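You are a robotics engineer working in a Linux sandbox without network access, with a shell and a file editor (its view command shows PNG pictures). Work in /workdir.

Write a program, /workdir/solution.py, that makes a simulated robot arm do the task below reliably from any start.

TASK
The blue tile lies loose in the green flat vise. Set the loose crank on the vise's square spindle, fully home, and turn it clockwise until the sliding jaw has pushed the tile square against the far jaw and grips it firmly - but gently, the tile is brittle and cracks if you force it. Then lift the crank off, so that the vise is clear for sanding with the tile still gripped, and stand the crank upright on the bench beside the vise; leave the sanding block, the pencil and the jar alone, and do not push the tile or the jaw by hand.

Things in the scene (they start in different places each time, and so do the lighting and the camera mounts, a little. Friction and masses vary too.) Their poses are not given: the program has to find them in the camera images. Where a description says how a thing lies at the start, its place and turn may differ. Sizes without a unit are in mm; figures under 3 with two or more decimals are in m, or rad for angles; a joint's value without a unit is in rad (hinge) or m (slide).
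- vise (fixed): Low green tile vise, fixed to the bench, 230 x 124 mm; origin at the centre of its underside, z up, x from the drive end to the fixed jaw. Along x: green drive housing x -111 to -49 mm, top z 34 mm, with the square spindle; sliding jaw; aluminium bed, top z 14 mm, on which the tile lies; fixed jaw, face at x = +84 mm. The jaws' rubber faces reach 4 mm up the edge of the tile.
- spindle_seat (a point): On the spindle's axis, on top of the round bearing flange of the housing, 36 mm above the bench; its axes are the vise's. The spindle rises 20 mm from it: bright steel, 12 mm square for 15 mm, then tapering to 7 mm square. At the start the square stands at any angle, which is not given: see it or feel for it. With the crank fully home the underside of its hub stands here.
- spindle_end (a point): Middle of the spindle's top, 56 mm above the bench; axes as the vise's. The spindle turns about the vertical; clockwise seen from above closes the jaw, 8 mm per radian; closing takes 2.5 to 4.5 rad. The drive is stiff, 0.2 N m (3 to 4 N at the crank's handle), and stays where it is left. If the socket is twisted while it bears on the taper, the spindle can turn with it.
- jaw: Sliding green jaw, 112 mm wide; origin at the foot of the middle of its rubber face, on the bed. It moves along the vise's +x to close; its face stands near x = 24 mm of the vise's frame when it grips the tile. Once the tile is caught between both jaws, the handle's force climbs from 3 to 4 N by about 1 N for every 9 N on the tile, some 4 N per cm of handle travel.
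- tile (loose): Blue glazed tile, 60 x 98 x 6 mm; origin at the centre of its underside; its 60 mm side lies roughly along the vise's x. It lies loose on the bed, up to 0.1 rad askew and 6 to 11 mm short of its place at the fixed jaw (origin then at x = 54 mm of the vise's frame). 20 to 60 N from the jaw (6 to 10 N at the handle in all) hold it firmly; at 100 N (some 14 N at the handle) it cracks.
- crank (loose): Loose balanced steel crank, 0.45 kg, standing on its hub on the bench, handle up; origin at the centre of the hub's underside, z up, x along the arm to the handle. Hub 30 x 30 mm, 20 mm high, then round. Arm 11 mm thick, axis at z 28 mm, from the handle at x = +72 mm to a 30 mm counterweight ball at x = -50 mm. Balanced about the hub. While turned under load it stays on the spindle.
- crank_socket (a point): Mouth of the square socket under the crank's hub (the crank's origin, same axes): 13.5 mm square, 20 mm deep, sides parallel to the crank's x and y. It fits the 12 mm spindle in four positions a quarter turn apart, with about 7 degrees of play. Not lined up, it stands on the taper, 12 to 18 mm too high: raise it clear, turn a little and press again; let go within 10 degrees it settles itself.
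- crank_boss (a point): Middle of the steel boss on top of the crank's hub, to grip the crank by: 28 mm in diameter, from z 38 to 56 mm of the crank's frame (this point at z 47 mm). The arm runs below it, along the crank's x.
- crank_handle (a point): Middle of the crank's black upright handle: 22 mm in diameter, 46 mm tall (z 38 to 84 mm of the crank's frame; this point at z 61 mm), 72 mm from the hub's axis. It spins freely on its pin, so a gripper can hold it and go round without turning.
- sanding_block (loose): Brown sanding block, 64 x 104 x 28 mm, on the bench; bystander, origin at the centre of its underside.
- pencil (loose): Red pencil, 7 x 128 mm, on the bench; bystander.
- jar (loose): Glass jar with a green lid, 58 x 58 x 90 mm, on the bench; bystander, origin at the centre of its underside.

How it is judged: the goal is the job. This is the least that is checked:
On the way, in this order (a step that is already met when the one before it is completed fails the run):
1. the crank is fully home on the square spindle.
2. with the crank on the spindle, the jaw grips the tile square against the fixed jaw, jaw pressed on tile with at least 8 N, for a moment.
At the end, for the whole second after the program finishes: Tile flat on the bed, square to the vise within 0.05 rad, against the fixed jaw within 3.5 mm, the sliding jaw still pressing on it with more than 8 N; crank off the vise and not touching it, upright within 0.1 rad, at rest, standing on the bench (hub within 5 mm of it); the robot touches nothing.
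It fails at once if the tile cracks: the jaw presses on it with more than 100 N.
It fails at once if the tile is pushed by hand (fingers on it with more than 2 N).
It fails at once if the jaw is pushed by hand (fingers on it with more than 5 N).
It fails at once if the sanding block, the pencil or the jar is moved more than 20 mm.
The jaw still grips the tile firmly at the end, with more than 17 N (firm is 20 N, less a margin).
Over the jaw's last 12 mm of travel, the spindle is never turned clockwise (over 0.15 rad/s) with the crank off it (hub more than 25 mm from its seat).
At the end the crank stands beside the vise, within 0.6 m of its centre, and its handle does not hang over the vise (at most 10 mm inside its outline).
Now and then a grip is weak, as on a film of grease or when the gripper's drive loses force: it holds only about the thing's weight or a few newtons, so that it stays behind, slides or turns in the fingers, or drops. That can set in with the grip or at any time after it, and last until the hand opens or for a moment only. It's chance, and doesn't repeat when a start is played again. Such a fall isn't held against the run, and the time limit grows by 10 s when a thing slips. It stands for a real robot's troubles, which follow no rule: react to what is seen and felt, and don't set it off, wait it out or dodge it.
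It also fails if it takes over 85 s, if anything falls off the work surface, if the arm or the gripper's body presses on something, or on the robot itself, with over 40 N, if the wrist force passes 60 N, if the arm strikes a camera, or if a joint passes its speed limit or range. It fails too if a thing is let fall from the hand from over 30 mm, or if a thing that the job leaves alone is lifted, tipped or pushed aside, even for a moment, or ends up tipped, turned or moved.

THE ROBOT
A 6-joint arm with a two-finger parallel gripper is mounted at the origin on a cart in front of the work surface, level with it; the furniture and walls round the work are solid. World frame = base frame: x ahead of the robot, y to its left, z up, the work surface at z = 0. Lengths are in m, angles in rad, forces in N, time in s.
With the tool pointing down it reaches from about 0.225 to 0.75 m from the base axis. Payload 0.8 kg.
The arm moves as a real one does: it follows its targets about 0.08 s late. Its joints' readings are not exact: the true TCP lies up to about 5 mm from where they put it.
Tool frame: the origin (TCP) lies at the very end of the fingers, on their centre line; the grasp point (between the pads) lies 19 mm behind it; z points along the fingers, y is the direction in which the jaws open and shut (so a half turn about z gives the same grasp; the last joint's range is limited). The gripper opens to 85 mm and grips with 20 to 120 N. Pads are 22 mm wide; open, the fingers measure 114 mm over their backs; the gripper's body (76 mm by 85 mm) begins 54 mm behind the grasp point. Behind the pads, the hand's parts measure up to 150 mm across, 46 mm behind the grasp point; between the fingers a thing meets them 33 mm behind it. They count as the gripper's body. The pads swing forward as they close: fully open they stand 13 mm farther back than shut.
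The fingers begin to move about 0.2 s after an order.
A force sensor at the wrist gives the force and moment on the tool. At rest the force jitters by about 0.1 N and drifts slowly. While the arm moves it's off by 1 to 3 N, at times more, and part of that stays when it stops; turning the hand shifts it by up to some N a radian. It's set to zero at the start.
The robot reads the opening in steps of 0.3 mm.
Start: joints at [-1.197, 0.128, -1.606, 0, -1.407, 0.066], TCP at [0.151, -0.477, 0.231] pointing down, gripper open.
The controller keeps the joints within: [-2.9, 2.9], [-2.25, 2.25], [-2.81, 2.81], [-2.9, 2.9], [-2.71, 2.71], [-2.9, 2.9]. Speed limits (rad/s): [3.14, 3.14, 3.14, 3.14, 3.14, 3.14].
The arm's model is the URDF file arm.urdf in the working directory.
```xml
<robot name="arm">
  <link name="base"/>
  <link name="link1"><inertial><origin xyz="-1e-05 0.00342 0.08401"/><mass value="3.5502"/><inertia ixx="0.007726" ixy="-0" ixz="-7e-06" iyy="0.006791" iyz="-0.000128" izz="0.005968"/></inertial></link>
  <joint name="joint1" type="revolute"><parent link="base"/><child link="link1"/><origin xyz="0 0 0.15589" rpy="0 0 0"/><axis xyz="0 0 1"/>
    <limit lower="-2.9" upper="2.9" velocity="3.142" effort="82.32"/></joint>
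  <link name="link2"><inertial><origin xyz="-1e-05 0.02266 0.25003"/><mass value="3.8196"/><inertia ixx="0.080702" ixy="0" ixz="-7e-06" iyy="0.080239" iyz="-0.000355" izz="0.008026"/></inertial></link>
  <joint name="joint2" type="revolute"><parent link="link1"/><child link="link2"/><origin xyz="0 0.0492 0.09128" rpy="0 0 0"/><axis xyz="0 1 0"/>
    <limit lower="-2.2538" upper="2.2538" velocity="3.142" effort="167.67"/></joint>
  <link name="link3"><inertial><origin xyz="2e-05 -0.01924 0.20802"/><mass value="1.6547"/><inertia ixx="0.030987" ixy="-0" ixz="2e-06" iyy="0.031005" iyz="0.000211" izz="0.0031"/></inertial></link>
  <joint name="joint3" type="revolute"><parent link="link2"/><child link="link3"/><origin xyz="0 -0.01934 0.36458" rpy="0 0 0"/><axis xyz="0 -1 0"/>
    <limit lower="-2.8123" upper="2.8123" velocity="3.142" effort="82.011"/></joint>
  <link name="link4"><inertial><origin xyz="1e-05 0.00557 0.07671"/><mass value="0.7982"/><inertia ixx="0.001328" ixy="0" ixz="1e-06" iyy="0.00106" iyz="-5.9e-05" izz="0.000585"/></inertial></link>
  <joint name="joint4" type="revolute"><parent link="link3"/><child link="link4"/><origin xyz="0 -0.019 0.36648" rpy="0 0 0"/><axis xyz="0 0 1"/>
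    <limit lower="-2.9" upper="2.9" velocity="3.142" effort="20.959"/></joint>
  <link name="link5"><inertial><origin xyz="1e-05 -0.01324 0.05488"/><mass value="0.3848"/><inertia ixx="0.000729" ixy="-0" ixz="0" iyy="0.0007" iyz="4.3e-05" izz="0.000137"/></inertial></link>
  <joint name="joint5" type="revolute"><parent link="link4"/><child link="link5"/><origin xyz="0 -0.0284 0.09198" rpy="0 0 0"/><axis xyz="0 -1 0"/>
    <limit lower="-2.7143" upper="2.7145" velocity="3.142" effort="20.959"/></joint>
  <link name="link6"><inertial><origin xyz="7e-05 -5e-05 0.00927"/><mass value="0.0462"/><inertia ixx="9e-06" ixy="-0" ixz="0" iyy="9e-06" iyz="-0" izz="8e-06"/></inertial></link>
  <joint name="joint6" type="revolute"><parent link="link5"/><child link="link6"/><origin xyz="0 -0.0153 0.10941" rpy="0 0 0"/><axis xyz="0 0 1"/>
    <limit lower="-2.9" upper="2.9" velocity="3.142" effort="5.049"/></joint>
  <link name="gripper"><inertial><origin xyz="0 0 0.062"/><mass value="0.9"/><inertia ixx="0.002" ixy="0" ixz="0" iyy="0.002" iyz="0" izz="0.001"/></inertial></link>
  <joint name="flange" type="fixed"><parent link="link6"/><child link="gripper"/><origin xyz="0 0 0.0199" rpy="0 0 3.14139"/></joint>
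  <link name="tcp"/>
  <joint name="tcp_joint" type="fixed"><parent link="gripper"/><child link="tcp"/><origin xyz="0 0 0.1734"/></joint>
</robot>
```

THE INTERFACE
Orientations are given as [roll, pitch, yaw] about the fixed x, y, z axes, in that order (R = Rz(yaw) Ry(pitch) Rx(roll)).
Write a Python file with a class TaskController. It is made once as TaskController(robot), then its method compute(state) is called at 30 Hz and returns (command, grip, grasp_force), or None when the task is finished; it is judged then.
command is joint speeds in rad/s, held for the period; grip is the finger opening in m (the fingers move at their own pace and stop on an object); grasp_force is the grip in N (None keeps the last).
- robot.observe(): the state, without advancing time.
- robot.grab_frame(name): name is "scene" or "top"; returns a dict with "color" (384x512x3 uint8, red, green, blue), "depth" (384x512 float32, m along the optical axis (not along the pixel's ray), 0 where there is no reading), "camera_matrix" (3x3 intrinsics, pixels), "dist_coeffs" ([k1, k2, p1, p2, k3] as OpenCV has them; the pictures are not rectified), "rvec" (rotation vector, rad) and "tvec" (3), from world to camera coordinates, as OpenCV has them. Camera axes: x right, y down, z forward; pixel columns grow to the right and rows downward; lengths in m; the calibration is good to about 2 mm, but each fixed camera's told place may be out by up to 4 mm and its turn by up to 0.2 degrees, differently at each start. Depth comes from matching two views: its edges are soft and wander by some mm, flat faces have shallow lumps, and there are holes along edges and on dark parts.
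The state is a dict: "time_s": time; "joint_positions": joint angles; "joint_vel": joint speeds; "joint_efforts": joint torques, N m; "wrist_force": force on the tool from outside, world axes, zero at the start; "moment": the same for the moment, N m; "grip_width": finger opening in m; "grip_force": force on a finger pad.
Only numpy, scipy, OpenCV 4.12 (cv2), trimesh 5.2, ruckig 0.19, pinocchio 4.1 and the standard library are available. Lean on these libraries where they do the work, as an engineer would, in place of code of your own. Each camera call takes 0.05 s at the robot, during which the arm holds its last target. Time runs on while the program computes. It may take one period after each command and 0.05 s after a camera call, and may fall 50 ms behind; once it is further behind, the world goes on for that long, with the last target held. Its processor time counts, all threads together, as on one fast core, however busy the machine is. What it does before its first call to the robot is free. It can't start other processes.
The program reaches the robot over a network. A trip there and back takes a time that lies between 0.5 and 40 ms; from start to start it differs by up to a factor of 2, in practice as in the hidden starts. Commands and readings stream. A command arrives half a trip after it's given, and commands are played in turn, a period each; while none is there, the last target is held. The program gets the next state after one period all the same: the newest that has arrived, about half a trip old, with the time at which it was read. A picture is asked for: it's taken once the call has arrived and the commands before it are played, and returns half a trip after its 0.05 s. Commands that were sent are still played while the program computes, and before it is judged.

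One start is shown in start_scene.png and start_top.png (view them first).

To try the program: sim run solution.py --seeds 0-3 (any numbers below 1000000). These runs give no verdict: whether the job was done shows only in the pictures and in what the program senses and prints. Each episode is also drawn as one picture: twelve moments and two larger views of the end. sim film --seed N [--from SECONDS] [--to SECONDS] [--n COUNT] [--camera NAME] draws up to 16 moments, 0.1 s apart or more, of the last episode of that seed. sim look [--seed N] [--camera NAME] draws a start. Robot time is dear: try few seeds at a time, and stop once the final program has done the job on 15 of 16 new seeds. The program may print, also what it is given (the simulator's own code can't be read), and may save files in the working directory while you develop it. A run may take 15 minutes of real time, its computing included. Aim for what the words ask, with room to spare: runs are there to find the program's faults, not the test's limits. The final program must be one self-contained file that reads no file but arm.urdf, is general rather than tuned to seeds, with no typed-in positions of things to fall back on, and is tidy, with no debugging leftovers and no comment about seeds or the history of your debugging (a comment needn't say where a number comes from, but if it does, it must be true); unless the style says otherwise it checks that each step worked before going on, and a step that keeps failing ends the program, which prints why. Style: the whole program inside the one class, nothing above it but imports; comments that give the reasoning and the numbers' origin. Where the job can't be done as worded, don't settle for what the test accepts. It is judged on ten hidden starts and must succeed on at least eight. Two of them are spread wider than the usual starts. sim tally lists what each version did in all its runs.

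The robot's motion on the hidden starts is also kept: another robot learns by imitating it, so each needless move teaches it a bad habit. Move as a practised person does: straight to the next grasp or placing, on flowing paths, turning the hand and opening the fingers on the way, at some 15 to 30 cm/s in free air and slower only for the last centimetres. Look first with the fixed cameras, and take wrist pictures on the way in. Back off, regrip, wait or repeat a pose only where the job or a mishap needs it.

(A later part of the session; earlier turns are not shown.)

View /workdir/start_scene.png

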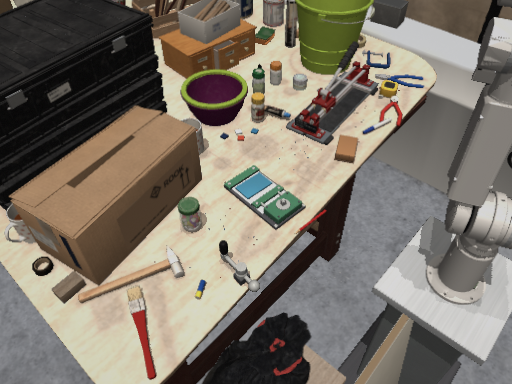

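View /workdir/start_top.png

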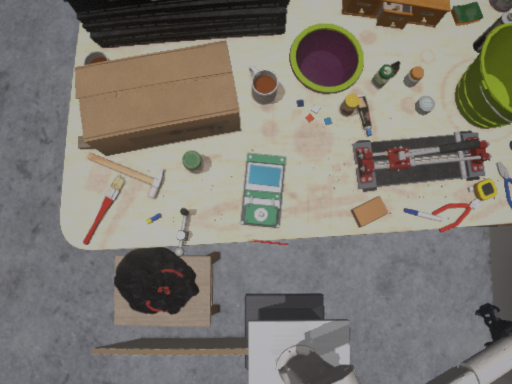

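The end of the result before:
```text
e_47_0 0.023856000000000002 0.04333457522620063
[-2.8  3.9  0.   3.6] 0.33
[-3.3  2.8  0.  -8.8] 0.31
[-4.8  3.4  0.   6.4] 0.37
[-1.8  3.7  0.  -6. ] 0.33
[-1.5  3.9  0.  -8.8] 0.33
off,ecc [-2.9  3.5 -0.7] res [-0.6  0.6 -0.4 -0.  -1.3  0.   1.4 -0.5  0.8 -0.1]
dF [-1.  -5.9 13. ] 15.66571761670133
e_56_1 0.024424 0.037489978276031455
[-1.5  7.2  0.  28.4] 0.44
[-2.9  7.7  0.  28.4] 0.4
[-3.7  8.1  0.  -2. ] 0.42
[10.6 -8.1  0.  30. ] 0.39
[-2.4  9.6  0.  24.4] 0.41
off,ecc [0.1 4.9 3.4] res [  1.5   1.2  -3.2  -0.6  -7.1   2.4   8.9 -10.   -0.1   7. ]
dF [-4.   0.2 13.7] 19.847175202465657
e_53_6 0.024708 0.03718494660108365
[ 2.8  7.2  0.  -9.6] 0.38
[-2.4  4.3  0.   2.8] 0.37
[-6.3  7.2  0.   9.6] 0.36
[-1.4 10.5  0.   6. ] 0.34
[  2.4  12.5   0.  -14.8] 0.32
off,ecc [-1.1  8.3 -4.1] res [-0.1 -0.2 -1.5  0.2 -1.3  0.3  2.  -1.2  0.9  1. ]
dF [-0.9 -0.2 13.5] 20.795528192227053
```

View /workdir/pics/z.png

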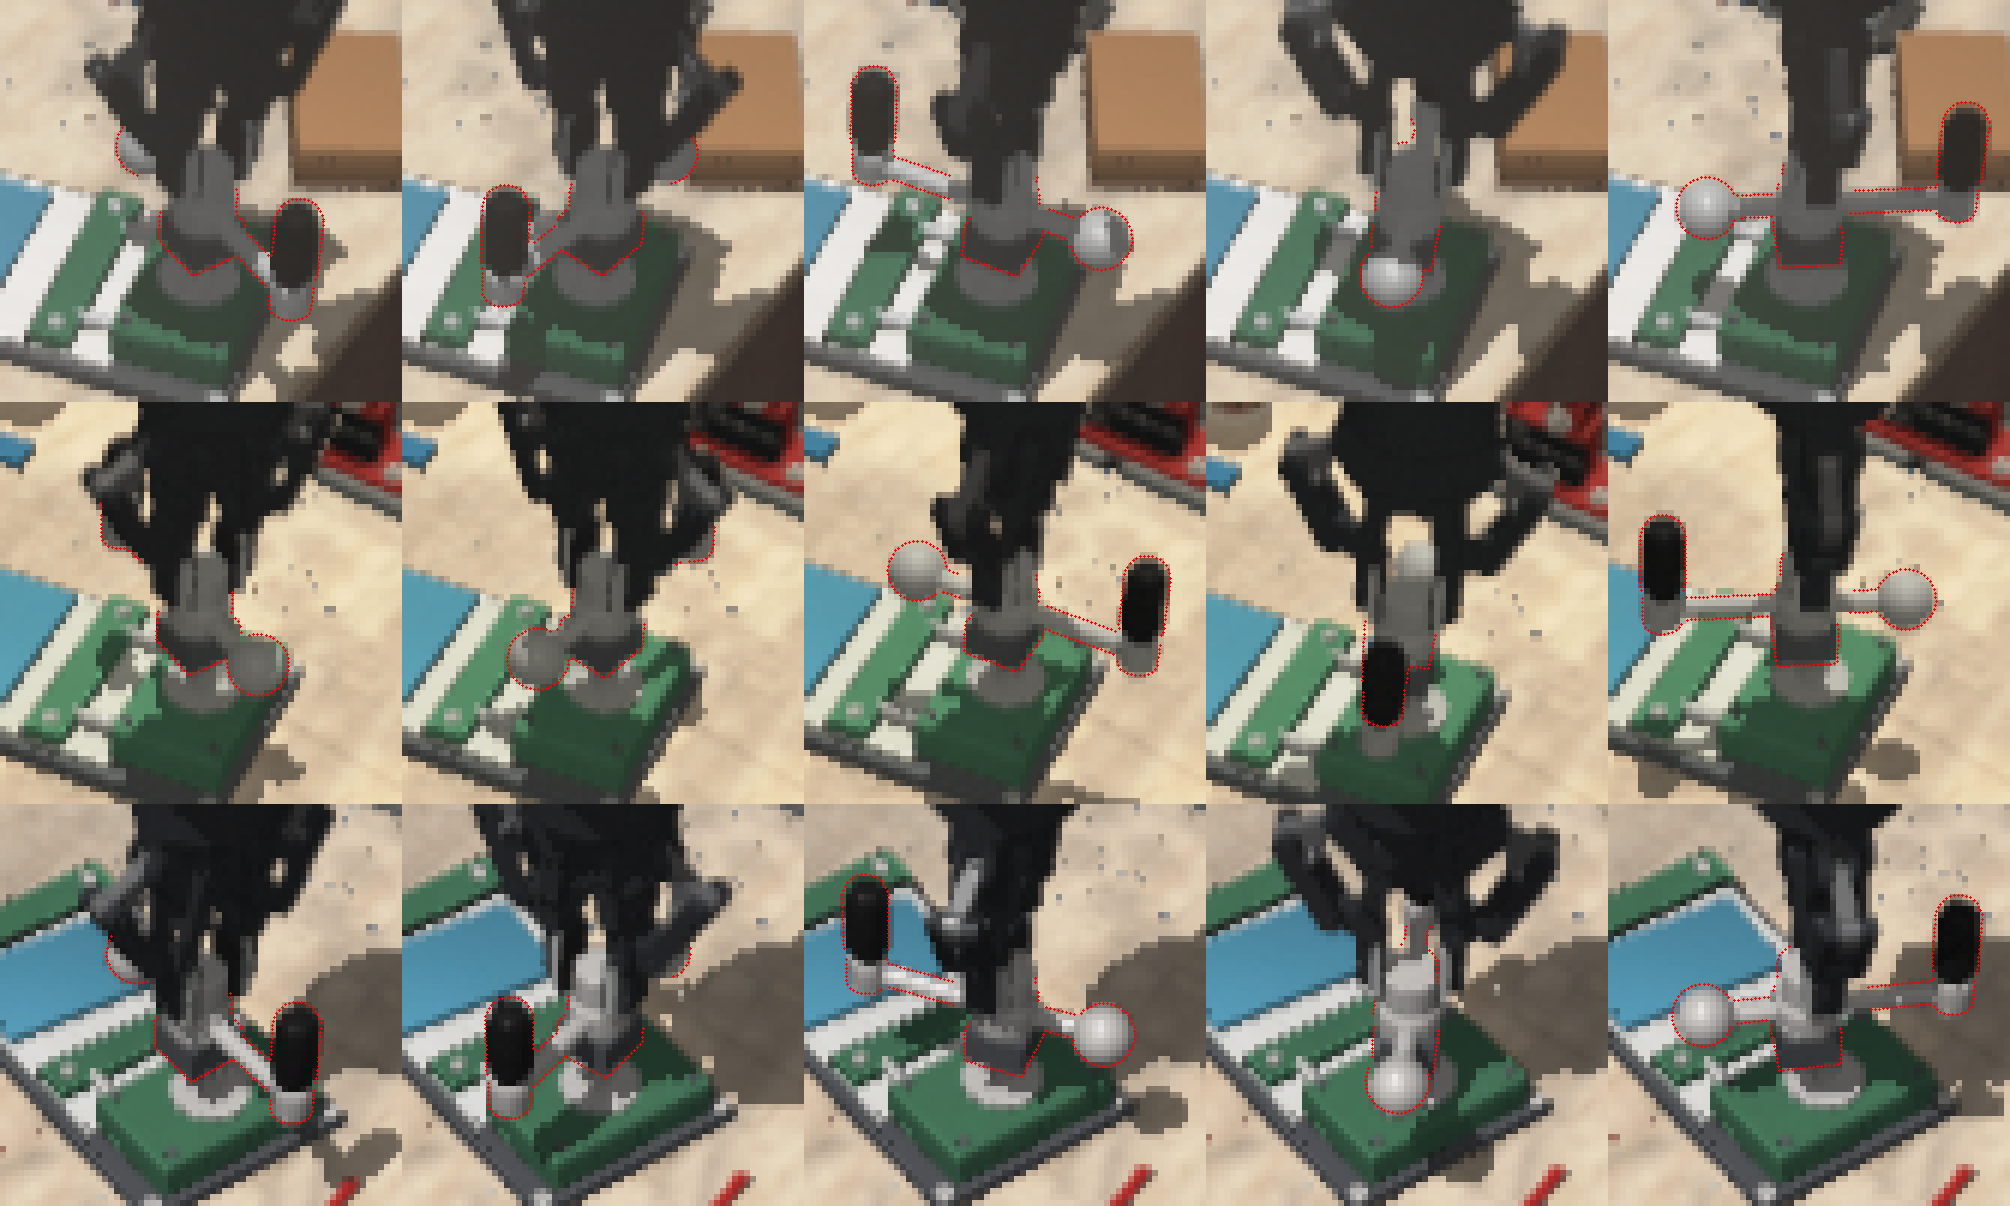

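```bash
cd /workdir; cat > e2.txt <<'E'
class TaskController(Base):
    def snap(s):
        s.pics.append((s.tag,s.goal.copy(),s.tool_pose(s.state['joint_positions']),s.look('top'),s.look('scene')))
    def pose(s): return s.tool_pose(s.state['joint_positions'])
    def w(s): return np.r_[s.state['wrist_force'],s.state['moment']]
    def comply(s):
        d=s.w()-s.w0
        s.goal[:2]+=np.clip(np.array([-d[4],d[3]])/.2*.0008,-.012,.012)/30
        return d
    def run(s):
        s.survey(); s.snap()
        yield
        c=s.crank; v=s.vise
        yin=np.arctan2(v[1],v[0])+2.8
        yaw=c[3]; top=np.arctan2(c[1],c[0])+2.8
        yaw=top-(top-yaw)%np.pi
        s.opening=.056; s.tag='go'
        yield from s.move([*c[:2],.19,yaw],[*c[:2],.13,yaw],[*c[:2],.08,yaw])
        yield from s.wait(.3); s.snap()
        yield from s.move([*c[:2],.030,yaw])
        s.tag='close'; s.opening=0; s.force=80
        yield from s.wait(.8); s.snap(); g=s.pose(); print(s.state['grip_width'],s.state['grip_force'])
        s.tag='carry'
        yield from s.move([*c[:2],.13,yaw],[*v[:2],.13,yin],[*v[:2],g[2]+.066,yin])
        s.tag='hover'
        yield from s.wait(.3); s.snap()
        t=s.pose()
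        hid=[h@s.rot_z(t[3]).T+t[:3] for h in s.hand_model(.03)]
        guess=t+[0,0,-g[2],c[3]-g[3]]
        e,q=s.fit_outline([s.pics[-1][4]],s.crank_parts.values(),guess,(.012,.012,0,.04),hid)
        print((e-guess)*1e3,q)
        s.w0=s.w()
        yield from s.move(np.r_[t[:2]+v[:2]-e[:2],g[2]+.058,yin])
        h=lambda:s.pose()[2]-g[2]-.036
        s.tag='down'
        for i in range(120):
            d=s.comply(); s.goal[2]-=np.clip((8-d[2])*.001,-.01,.01)/30
            if d[2]>5: break
            yield
        print('touch',h()); s.tag='sweep'
        for i in range(120):
            d=s.comply(); s.goal[2]-=np.clip((7-d[2])*.0007,-.01,.01)/30
            s.goal[3]-=min(.5,i*.1)/30
            if h()<.010: break
            yield
        print('swept',i,h()); s.tag='seat'
        for i in range(120):
            d=s.comply(); s.goal[2]-=np.clip((14-d[2])*.0009,-.01,.015)/30
            s.goal[3]+=d[5]*1/30
            if h()<.004 and d[2]>11: break
            yield
        print('seat',h(),(s.pose()-t-v+e)[:2]*1e3); s.tag='turn'
        if h()>.005: return
        T=[]
        for i in range(400):
            d=s.comply(); s.goal[2]-=np.clip((4-d[2])*.0004,-.01,.015)/30
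            s.goal[3]-=min(.6,i*.05)/30; T.append(d[5])
            if d[5]>.45 or s.q_sent[5]>2.83: break
            yield
        s.tag='hold'
        yield from s.wait(1); s.snap()
        s.tag='back'
        for i in range(15):
            d=s.comply(); s.goal[3]+=.3/30; yield
        s.tag='lift'
        for i in range(30):
            d=s.comply(); s.goal[2]+=.03/30; yield
        s.tag='away'
        yield from s.move(s.goal+[0,0,.03,0],[*c[:2],.13,s.goal[3]+.6],[*c[:2],g[2],s.goal[3]+.6])
        s.snap()
E
cat base.py e2.txt > e2.py; mkdir -p data/old; cp data/e_* data/old; sim run e2.py --seeds 1-3
```

```text
seed 1: ran (25.87 s, 0.15 s of it while the program computed)
  peaks (forces smoothed over 0.04 s; joint_speed as a share of its limit): {'wrist_N': 11.2, 'joint_speed': 0.55}
  printed:
    0.027548000000000003 78.92297320067883
    [-2.4         8.564       0.         28.02666667] 0.4066744265349015
    touch 3.974896882733697e-05
    swept 0 3.974896882733697e-05
    seat -1.0983837684323816e-05 [-1.49977052  1.18328947]
    data/e_56_1.pkl
seed 2: ran (25.88 s, 0.12 s of it while the program computed)
  peaks (forces smoothed over 0.04 s; joint_speed as a share of its limit): {'wrist_N': 10.87, 'joint_speed': 0.39}
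  printed:
    0.027548000000000003 78.84306457825005
    [  2.4     6.164   0.    -33.84 ] 0.398826657808744
    touch 2.8354601070708363e-05
    swept 0 2.8354601070708363e-05
    seat -3.5538807452654975e-05 [-0.89268558 -0.60119209]
    data/e_53_6.pkl
seed 3: ran (25.8 s, 0.12 s of it while the program computed)
  peaks (forces smoothed over 0.04 s; joint_speed as a share of its limit): {'wrist_N': 8.29, 'joint_speed': 0.38}
  printed:
    0.027548000000000003 78.88637450058013
    [0.         0.88       0.         2.41333333] 0.3154778867154508
    touch 0.015519569903889953
    swept 43 0.009969502494401074
    seat 1.1557765086912808e-05 [-1.22057554  0.59361449]
    data/e_52_2.pkl
seed 1 drawn, picture: /workdir/pics/film_18_1.png
seed 2 drawn, picture: /workdir/pics/film_18_2.png
seed 3 drawn, picture: /workdir/pics/film_18_3.png
3 run
```

```bash
cd /workdir; python pl.py e_53_6:5:24 e_52_2:5:24
```

View /workdir/pics/p.png

View /workdir/pics/film_18_3.png

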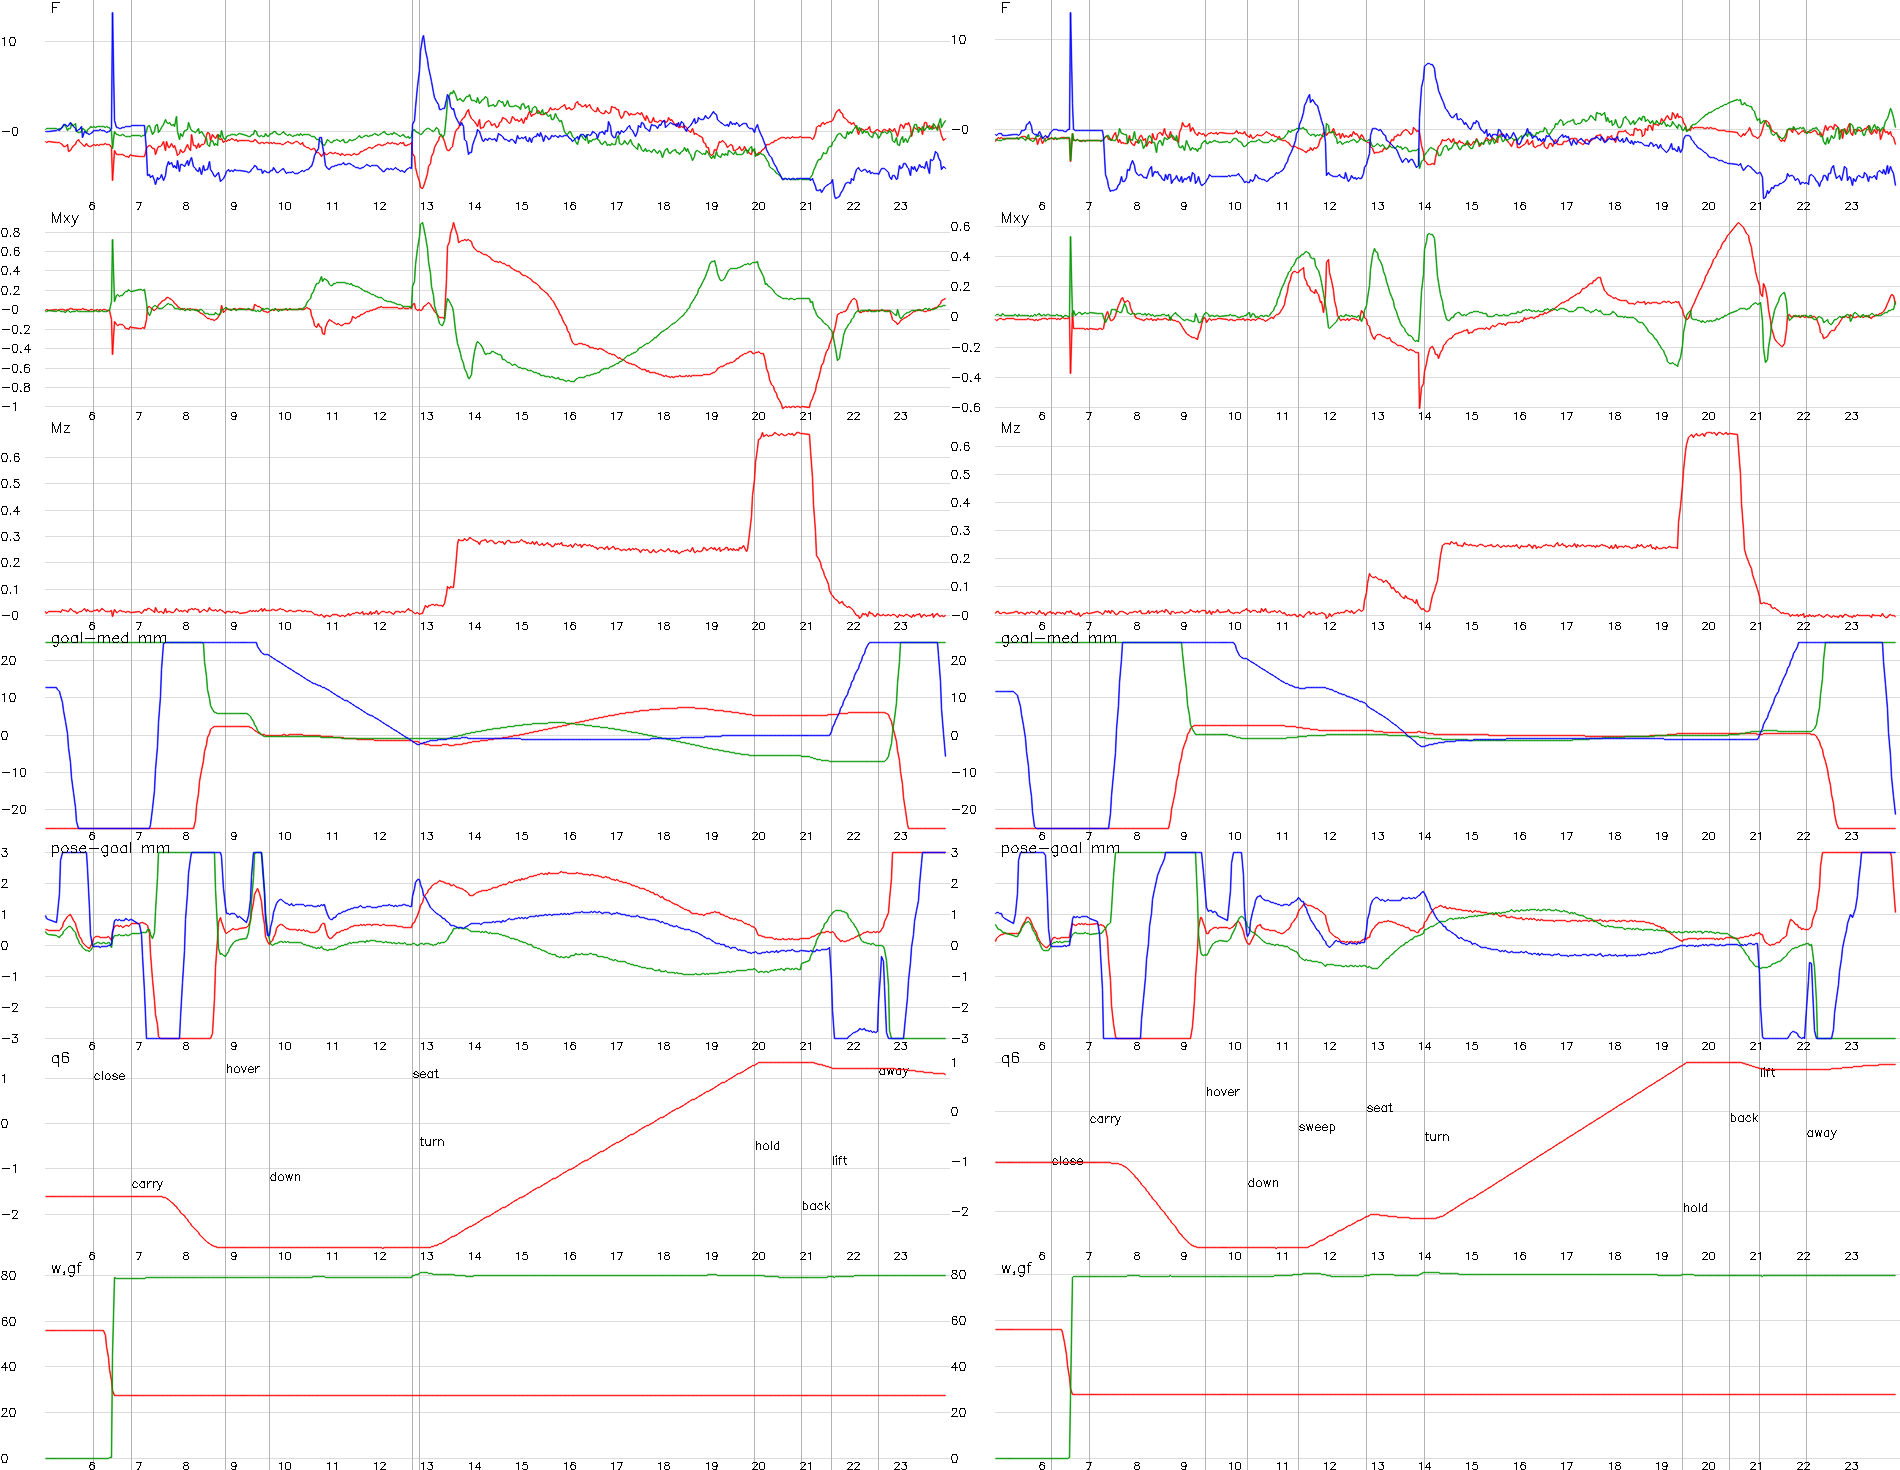

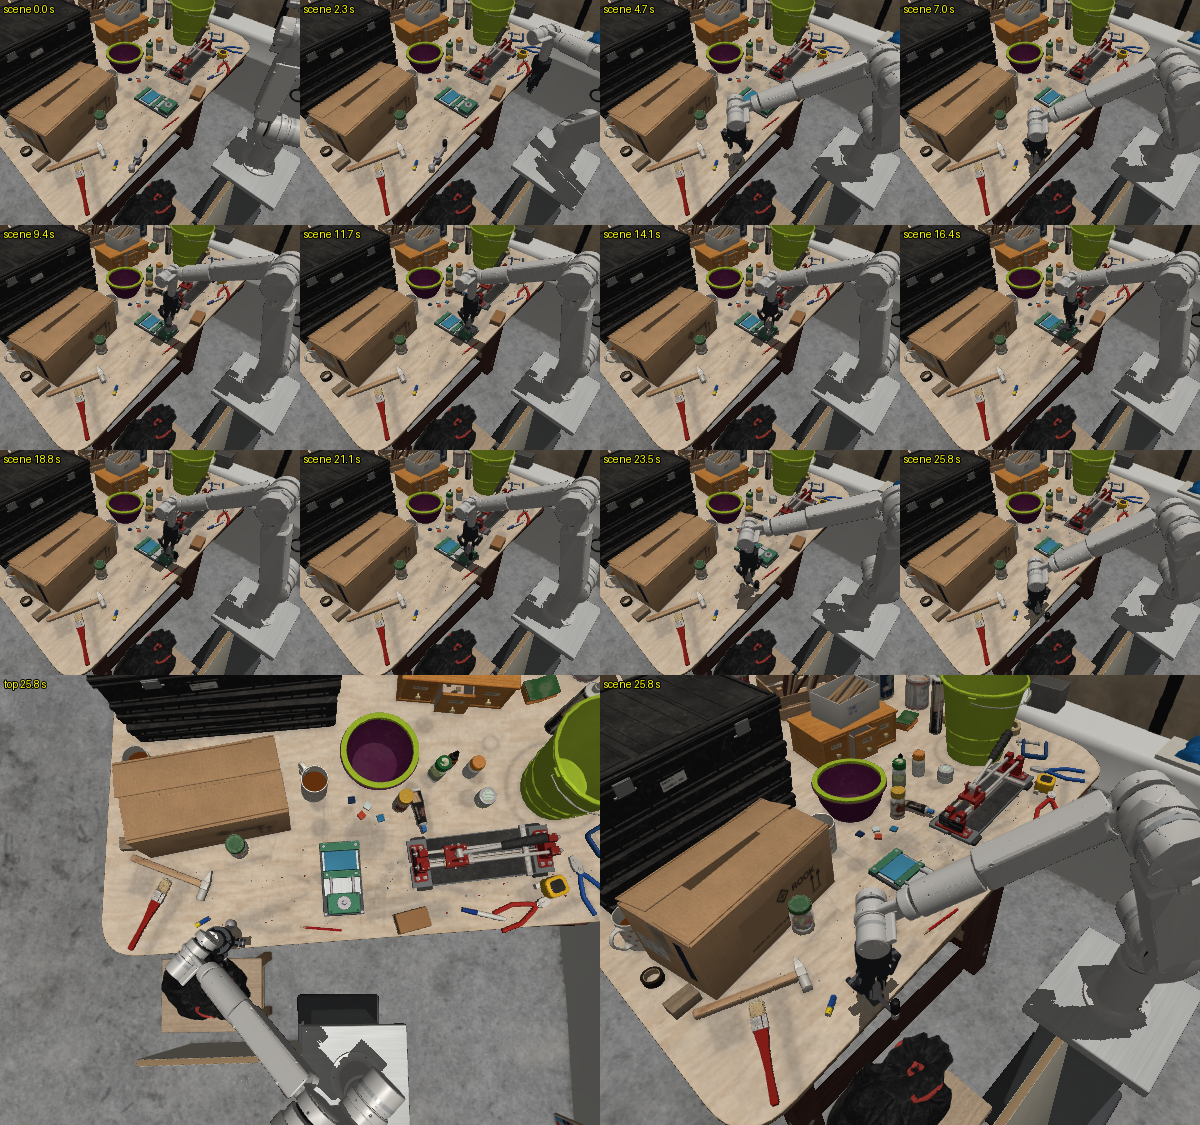

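```bash
cd /workdir; python - <<'E'
s=open('e2.txt').read()
a=s.index("        s.tag='hold'")
s=s[:a].replace("d[5]>.45","d[5]>.36")+'''        for rep in range(2):
            s.tag='hold'
            yield from s.wait(.5)
            s.tag='back'
            for i in range(30):
                d=s.comply(); s.goal[3]+=.2/30; yield
            s.tag='rest'
            for i in range(270 if rep==0 else 15):
                d=s.comply(); yield
            s.tag='again'
            for i in range(150):
                d=s.comply(); s.goal[3]-=.1/30; yield
                if d[5]>.62: break
'''
open('e3.py','w').write(open('base.py').read()+s)
E
mkdir -p data/e2; cp data/e_5* data/e2; sim run e3.py --seeds 6 ; python pl.py e_55_14:16:50; python - <<'E'
import pickle
L=pickle.load(open('/workdir/data/e_55_14.pkl','rb'))[0]
for i,l in enumerate(L):
    if l['tag'] in('back','again') and i%4==0: print(l['tag'],'%.3f %.3f'%(l['joint_positions'][5],l['moment'][2]),end=' | ')
E
```

View /workdir/pics/p.png

```text
seed 6: ran (49.98 s, 0.12 s of it while the program computed)
  peaks (forces smoothed over 0.04 s; joint_speed as a share of its limit): {'wrist_N': 13.83, 'joint_speed': 0.6}
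  printed:
    0.031524 9.993794336915016
    [15.608       8.392       0.         27.97333333] 0.16969667540656197
    touch -0.008501819074875315
    swept 0 -0.008501819074875315
    seat -0.030465271817106808 [-2.70354697 -2.7608839 ]
    data/e_55_14.pkl
seed 6 drawn, picture: /workdir/pics/film_19_6.png
1 run
back 2.853 -0.019 | back 2.831 -0.055 | back 2.804 -0.061 | back 2.777 -0.063 | back 2.750 -0.073 | back 2.723 -0.070 | back 2.696 -0.067 | again 2.655 -0.049 | again 2.667 -0.011 | again 2.680 0.008 | again 2.693 0.013 | again 2.707 0.010 | again 2.720 0.006 | again 2.733 0.025 | again 2.747 0.013 | again 2.760 0.007 | again 2.773 -0.003 | again 2.787 -0.010 | again 2.800 0.003 | again 2.813 -0.007 | again 2.827 0.003 | again 2.840 0.007 | again 2.854 -0.007 | again 2.867 0.002 | again 2.880 0.013 | again 2.894 0.003 | again 2.899 0.007 | again 2.900 0.013 | again 2.900 0.011 | again 2.900 0.016 | again 2.900 0.015 | again 2.900 0.011 | again 2.900 0.004 | again 2.900 0.011 | again 2.900 0.011 | again 2.900 0.006 | again 2.900 0.003 | again 2.900 0.010 | again 2.900 0.017 | again 2.900 0.012 | again 2.900 0.012 | again 2.900 0.011 | again 2.900 0.015 | again 2.900 0.011 | back 2.900 0.010 | back 2.882 -0.046 | back 2.856 -0.070 | back 2.829 -0.090 | back 2.802 -0.085 | back 2.775 -0.082 | back 2.748 -0.077 | back 2.721 -0.078 | again 2.699 -0.072 | again 2.704 -0.070 | again 2.717 -0.029 | again 2.730 0.004 | again 2.743 0.008 | again 2.757 0.018 | again 2.770 0.014 | again 2.784 0.001 | again 2.798 0.005 | again 2.811 -0.009 | again 2.825 -0.012 | again 2.838 -0.006 | again 2.852 -0.011 | again 2.865 -0.009 | again 2.879 -0.004 | again 2.892 -0.008 | again 2.899 -0.003 | again 2.900 -0.012 | again 2.900 -0.008 | again 2.900 -0.005 | again 2.900 -0.005 | again 2.900 -0.012 | again 2.900 -0.005 | again 2.900 -0.009 | again 2.900 -0.009 | again 2.900 -0.007 | again 2.900 -0.011 | again 2.900 -0.010 | again 2.900 -0.005 | again 2.900 -0.006 | again 2.900 -0.006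 | again 2.900 -0.014 | again 2.900 -0.011 | again 2.900 -0.012 | again 2.900 -0.007 | again 2.900 -0.008 | again 2.900 -0.006 | again 2.900 -0.004 |
```

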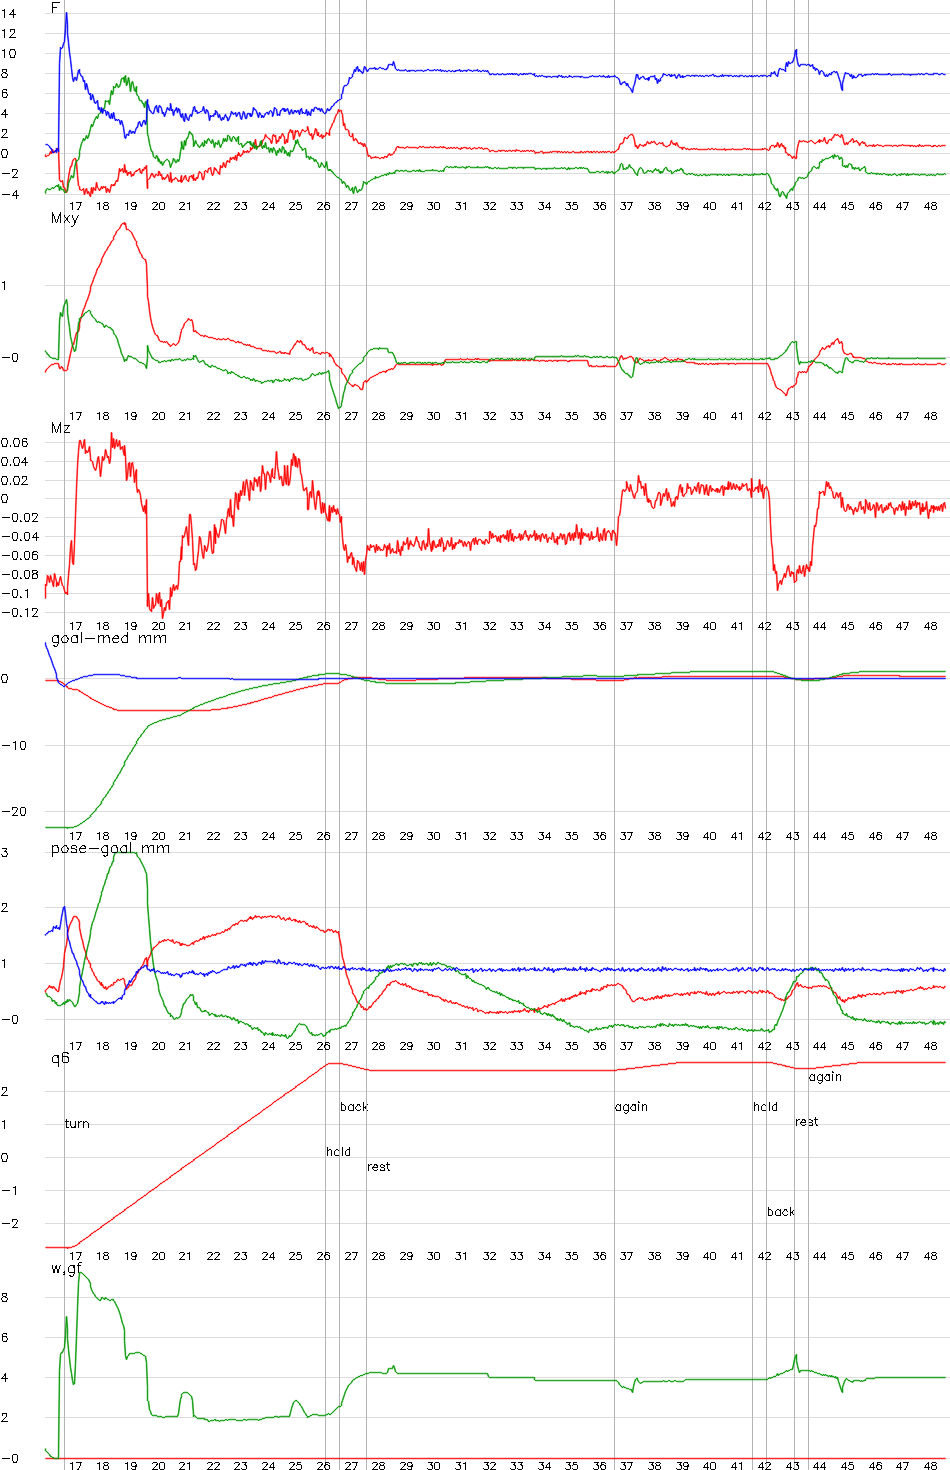

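```bash
cd /workdir; cp data/e_55_14.pkl data/weak1.pkl; sim film --seed 6 --from 6 --to 9 --n 12; sim run e3.py --seeds 6 ; python pl.py weak1:5:11 e_55_14:16:50; python - <<'E'
import pickle
L=pickle.load(open('/workdir/data/e_55_14.pkl','rb'))[0]
for i,l in enumerate(L):
    if l['tag'] in('back','again') and i%4==0: print(l['tag'][0],'%.3f %.3f'%(l['joint_positions'][5],l['moment'][2]),end=' | ')
E
```

View /workdir/pics/p.png

View /workdir/pics/film_19_6.png

```text
picture: /workdir/pics/part_0_6.png
seed 6: ran (50.03 s, 0.13 s of it while the program computed)
  peaks (forces smoothed over 0.04 s; joint_speed as a share of its limit): {'wrist_N': 14.03, 'joint_speed': 0.6}
  printed:
    0.028684 56.00553739874158
    [15.608  8.876  0.    32.52 ] 0.17035897572835287
    touch -0.00804543528652562
    swept 0 -0.00804543528652562
    seat -0.030442205415484334 [-2.39067411 -2.48662464]
    data/e_55_14.pkl
seed 6 drawn, picture: /workdir/pics/film_20_6.png
1 run
b 2.853 -0.018 | b 2.835 -0.043 | b 2.808 -0.058 | b 2.781 -0.067 | b 2.754 -0.073 | b 2.727 -0.072 | b 2.700 -0.073 | b 2.673 -0.062 | a 2.650 -0.052 | a 2.659 -0.021 | a 2.672 -0.004 | a 2.685 0.016 | a 2.699 0.004 | a 2.712 0.015 | a 2.726 0.022 | a 2.739 0.013 | a 2.753 0.009 | a 2.766 0.010 | a 2.780 -0.007 | a 2.793 0.000 | a 2.807 0.008 | a 2.820 0.015 | a 2.833 0.011 | a 2.847 -0.006 | a 2.860 0.005 | a 2.874 0.010 | a 2.887 0.009 | a 2.898 0.013 | a 2.899 0.019 | a 2.900 0.015 | a 2.900 0.018 | a 2.899 0.016 | a 2.900 0.019 | a 2.900 0.012 | a 2.900 0.021 | a 2.900 0.016 | a 2.900 0.009 | a 2.900 0.008 | a 2.900 0.019 | a 2.900 0.015 | a 2.900 0.013 | a 2.899 0.017 | a 2.900 0.014 | a 2.900 0.020 | a 2.900 0.021 | a 2.900 0.011 | b 2.900 0.016 | b 2.888 -0.019 | b 2.862 -0.082 | b 2.836 -0.086 | b 2.809 -0.083 | b 2.782 -0.079 | b 2.755 -0.080 | b 2.728 -0.091 | a 2.701 -0.075 | a 2.713 -0.048 | a 2.727 -0.019 | a 2.740 0.012 | a 2.753 0.018 | a 2.767 0.017 | a 2.780 0.007 | a 2.794 0.010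 | a 2.808 0.002 | a 2.821 -0.005 | a 2.835 -0.006 | a 2.848 -0.017 | a 2.862 -0.009 | a 2.875 -0.000 | a 2.888 -0.004 | a 2.899 -0.003 | a 2.899 0.003 | a 2.900 -0.006 | a 2.900 -0.008 | a 2.900 -0.005 | a 2.900 -0.001 | a 2.900 -0.013 | a 2.900 -0.002 | a 2.900 -0.000 | a 2.900 0.000 | a 2.900 0.005 | a 2.900 0.000 | a 2.900 -0.007 | a 2.900 -0.006 | a 2.900 0.003 | a 2.900 -0.002 | a 2.899 -0.002 | a 2.900 -0.003 | a 2.900 0.000 | a 2.900 -0.005 | a 2.900 -0.009 | a 2.899 0.001 |
```

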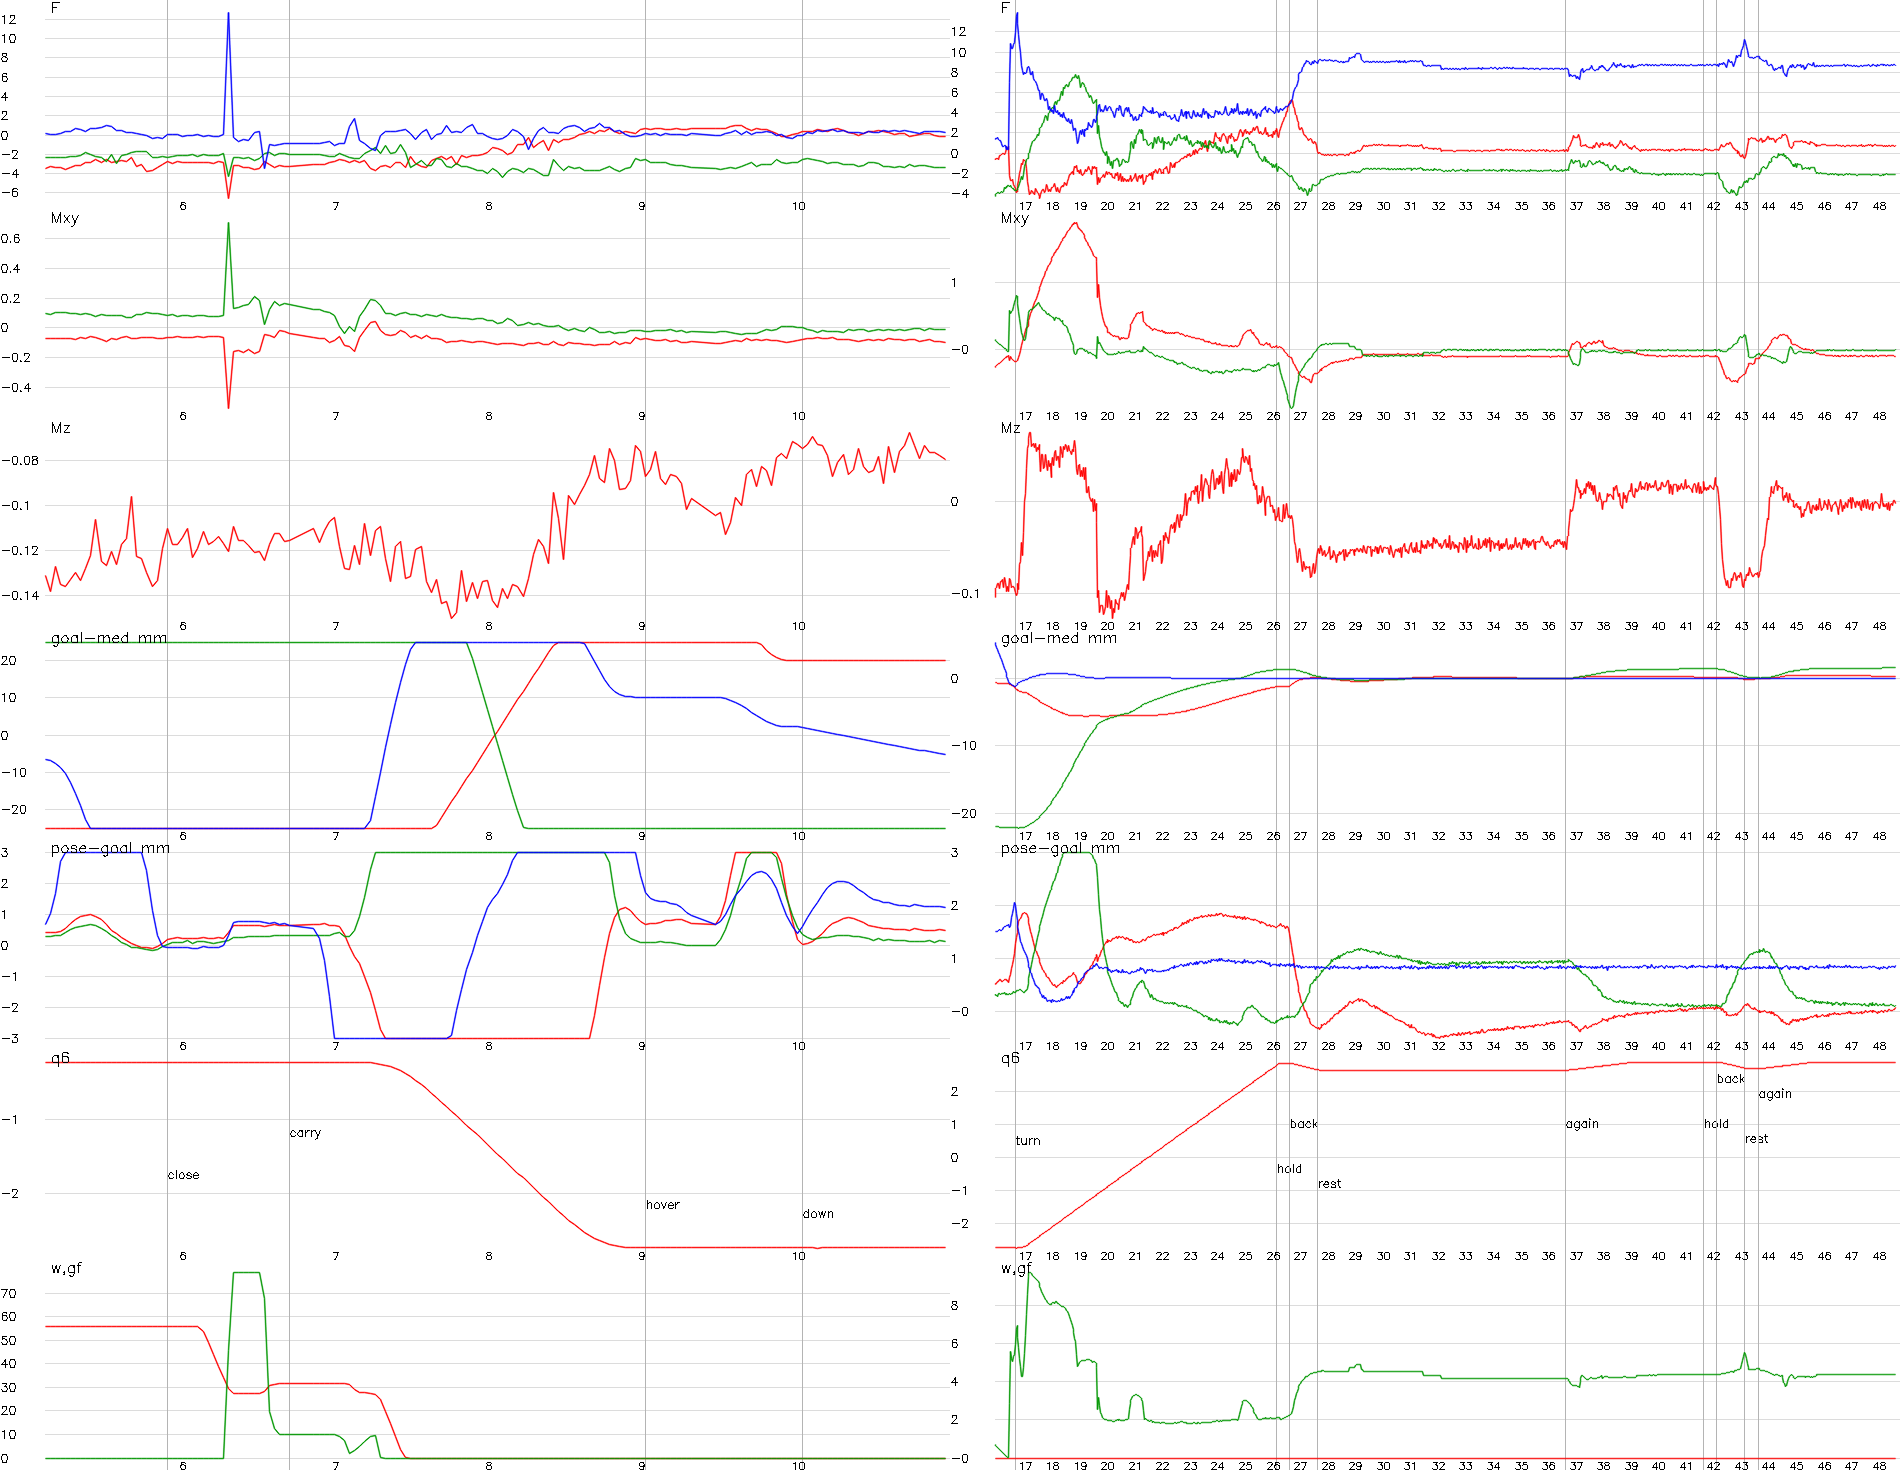

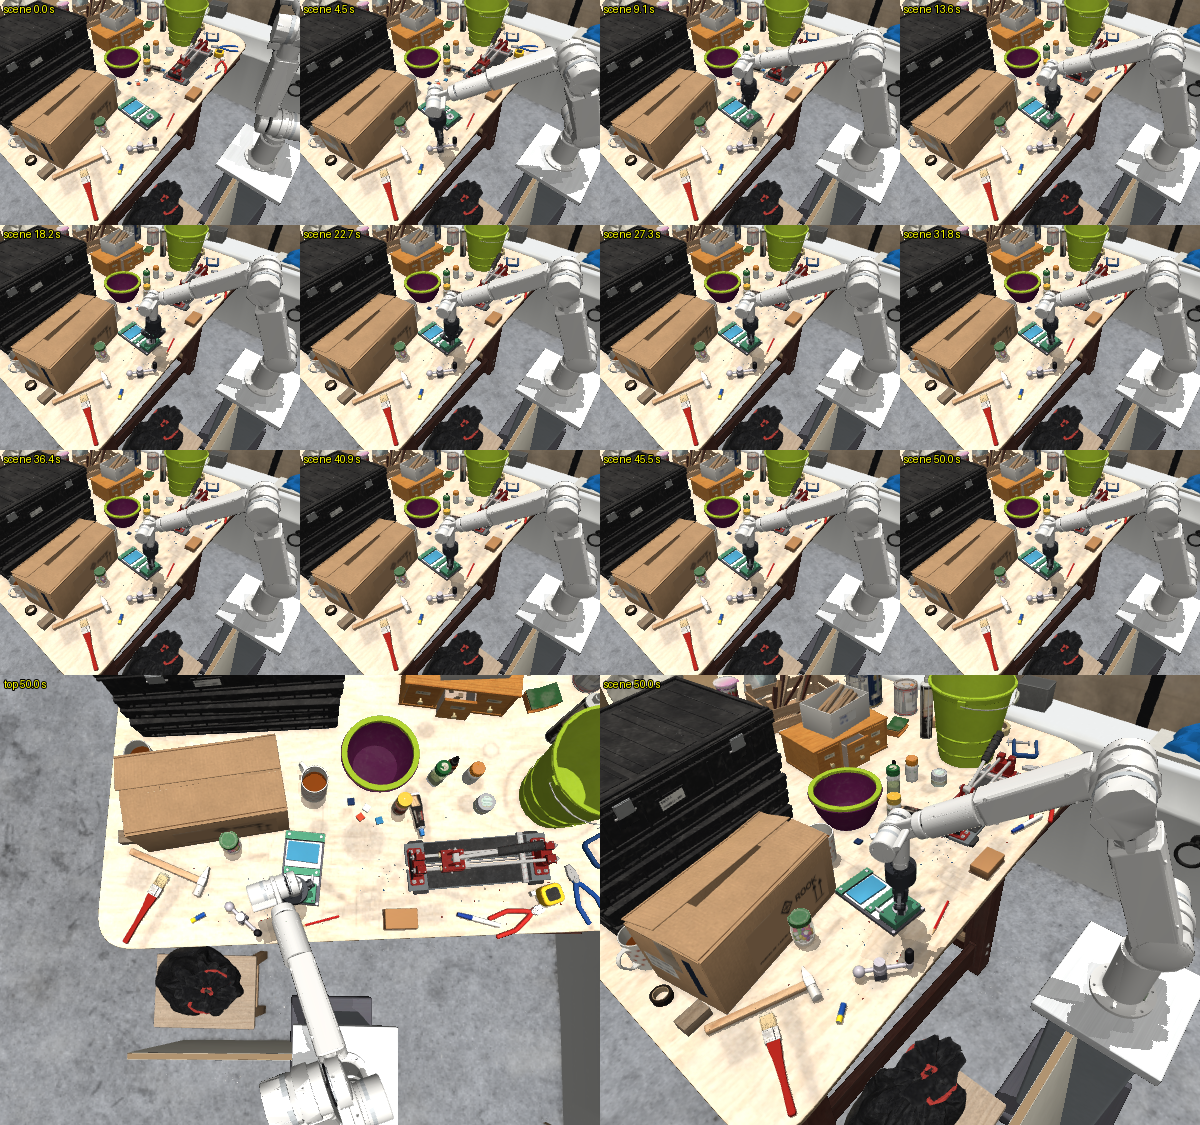

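```bash
cd /workdir; sim run e3.py --seeds 3 ; python - <<'E'
import pickle
L=pickle.load(open('/workdir/data/e_52_2.pkl','rb'))[0]
T=[l for l in L if l['tag']=='turn']
for l in T[-12:]: print('%.3f %.3f'%(l['joint_positions'][5],l['moment'][2]),end=' | ')
for i,l in enumerate(L):
    if l['tag'] in('back','again') and i%3==0: print(l['tag'][0],'%.3f %.3f'%(l['joint_positions'][5],l['moment'][2]),end=' | ')
print()
for l in pickle.load(open('/workdir/data/weak1.pkl','rb'))[0]:
    if 6.9<l['time_s']<7.4: print('%.1f %.1f %.1f'%(l['pose'][2]*1e3,l['grip_width']*1e3,l['grip_force']))
E
```

```text
seed 3: ran (37.59 s, 0.16 s of it while the program computed)
  peaks (forces smoothed over 0.04 s; joint_speed as a share of its limit): {'wrist_N': 9.26, 'joint_speed': 0.38}
  printed:
    0.027548000000000003 78.886010334827
    [0.         0.88       0.         2.93333333] 0.31974032084147136
    touch 0.015418490130237918
    swept 42 0.009922561492791172
    seat -3.0752861267517584e-05 [-1.20221505  0.57755679]
    data/e_52_2.pkl
seed 3 drawn, picture: /workdir/pics/film_21_3.png
1 run
0.668 0.248 | 0.688 0.246 | 0.708 0.247 | 0.728 0.242 | 0.748 0.239 | 0.768 0.243 | 0.788 0.241 | 0.808 0.236 | 0.828 0.242 | 0.848 0.240 | 0.868 0.241 | 0.887 0.323 | b 0.979 0.555 | b 0.965 0.362 | b 0.946 0.210 | b 0.926 0.148 | b 0.906 0.116 | b 0.886 0.090 | b 0.866 0.049 | b 0.846 0.019 | b 0.826 -0.003 | b 0.806 -0.000 | a 0.782 -0.003 | a 0.790 -0.007 | a 0.800 -0.002 | a 0.810 -0.000 | a 0.820 0.004 | a 0.830 0.009 | a 0.840 0.030 | a 0.850 0.054 | a 0.860 0.092 | a 0.870 0.137 | a 0.880 0.177 | a 0.890 0.220 | a 0.900 0.277 | a 0.910 0.318 | a 0.919 0.363 | a 0.929 0.411 | a 0.939 0.442 | a 0.949 0.473 | a 0.959 0.506 | a 0.969 0.543 | a 0.979 0.568 | a 0.989 0.595 | a 0.999 0.625 | b 1.014 0.668 | b 1.004 0.515 | b 0.986 0.303 | b 0.966 0.239 | b 0.946 0.200 | b 0.926 0.166 | b 0.906 0.118 | b 0.886 0.087 | b 0.867 0.052 | b 0.847 0.021 | a 0.815 0.009 | a 0.820 0.011 | a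 0.830 0.013 | a 0.839 0.020 | a 0.849 0.046 | a 0.859 0.083 | a 0.869 0.122 | a 0.878 0.173 | a 0.888 0.218 | a 0.898 0.271 | a 0.908 0.310 | a 0.919 0.359 | a 0.929 0.411 | a 0.939 0.442 | a 0.949 0.473 | a 0.959 0.512 | a 0.969 0.543 | a 0.980 0.580 | a 0.990 0.598 | a 1.000 0.625 | 
30.7 31.5 9.9
30.7 31.5 9.9
30.7 31.5 9.8
31.0 31.5 9.2
31.7 31.5 7.3
33.0 31.2 1.7
35.1 29.3 3.2
38.1 27.8 4.7
41.5 27.8 7.0
45.6 27.3 8.9
50.4 27.0 9.5
55.8 25.0 0.4
61.8 19.9 0.0
68.3 14.5 0.0
75.0 9.1 0.0
```

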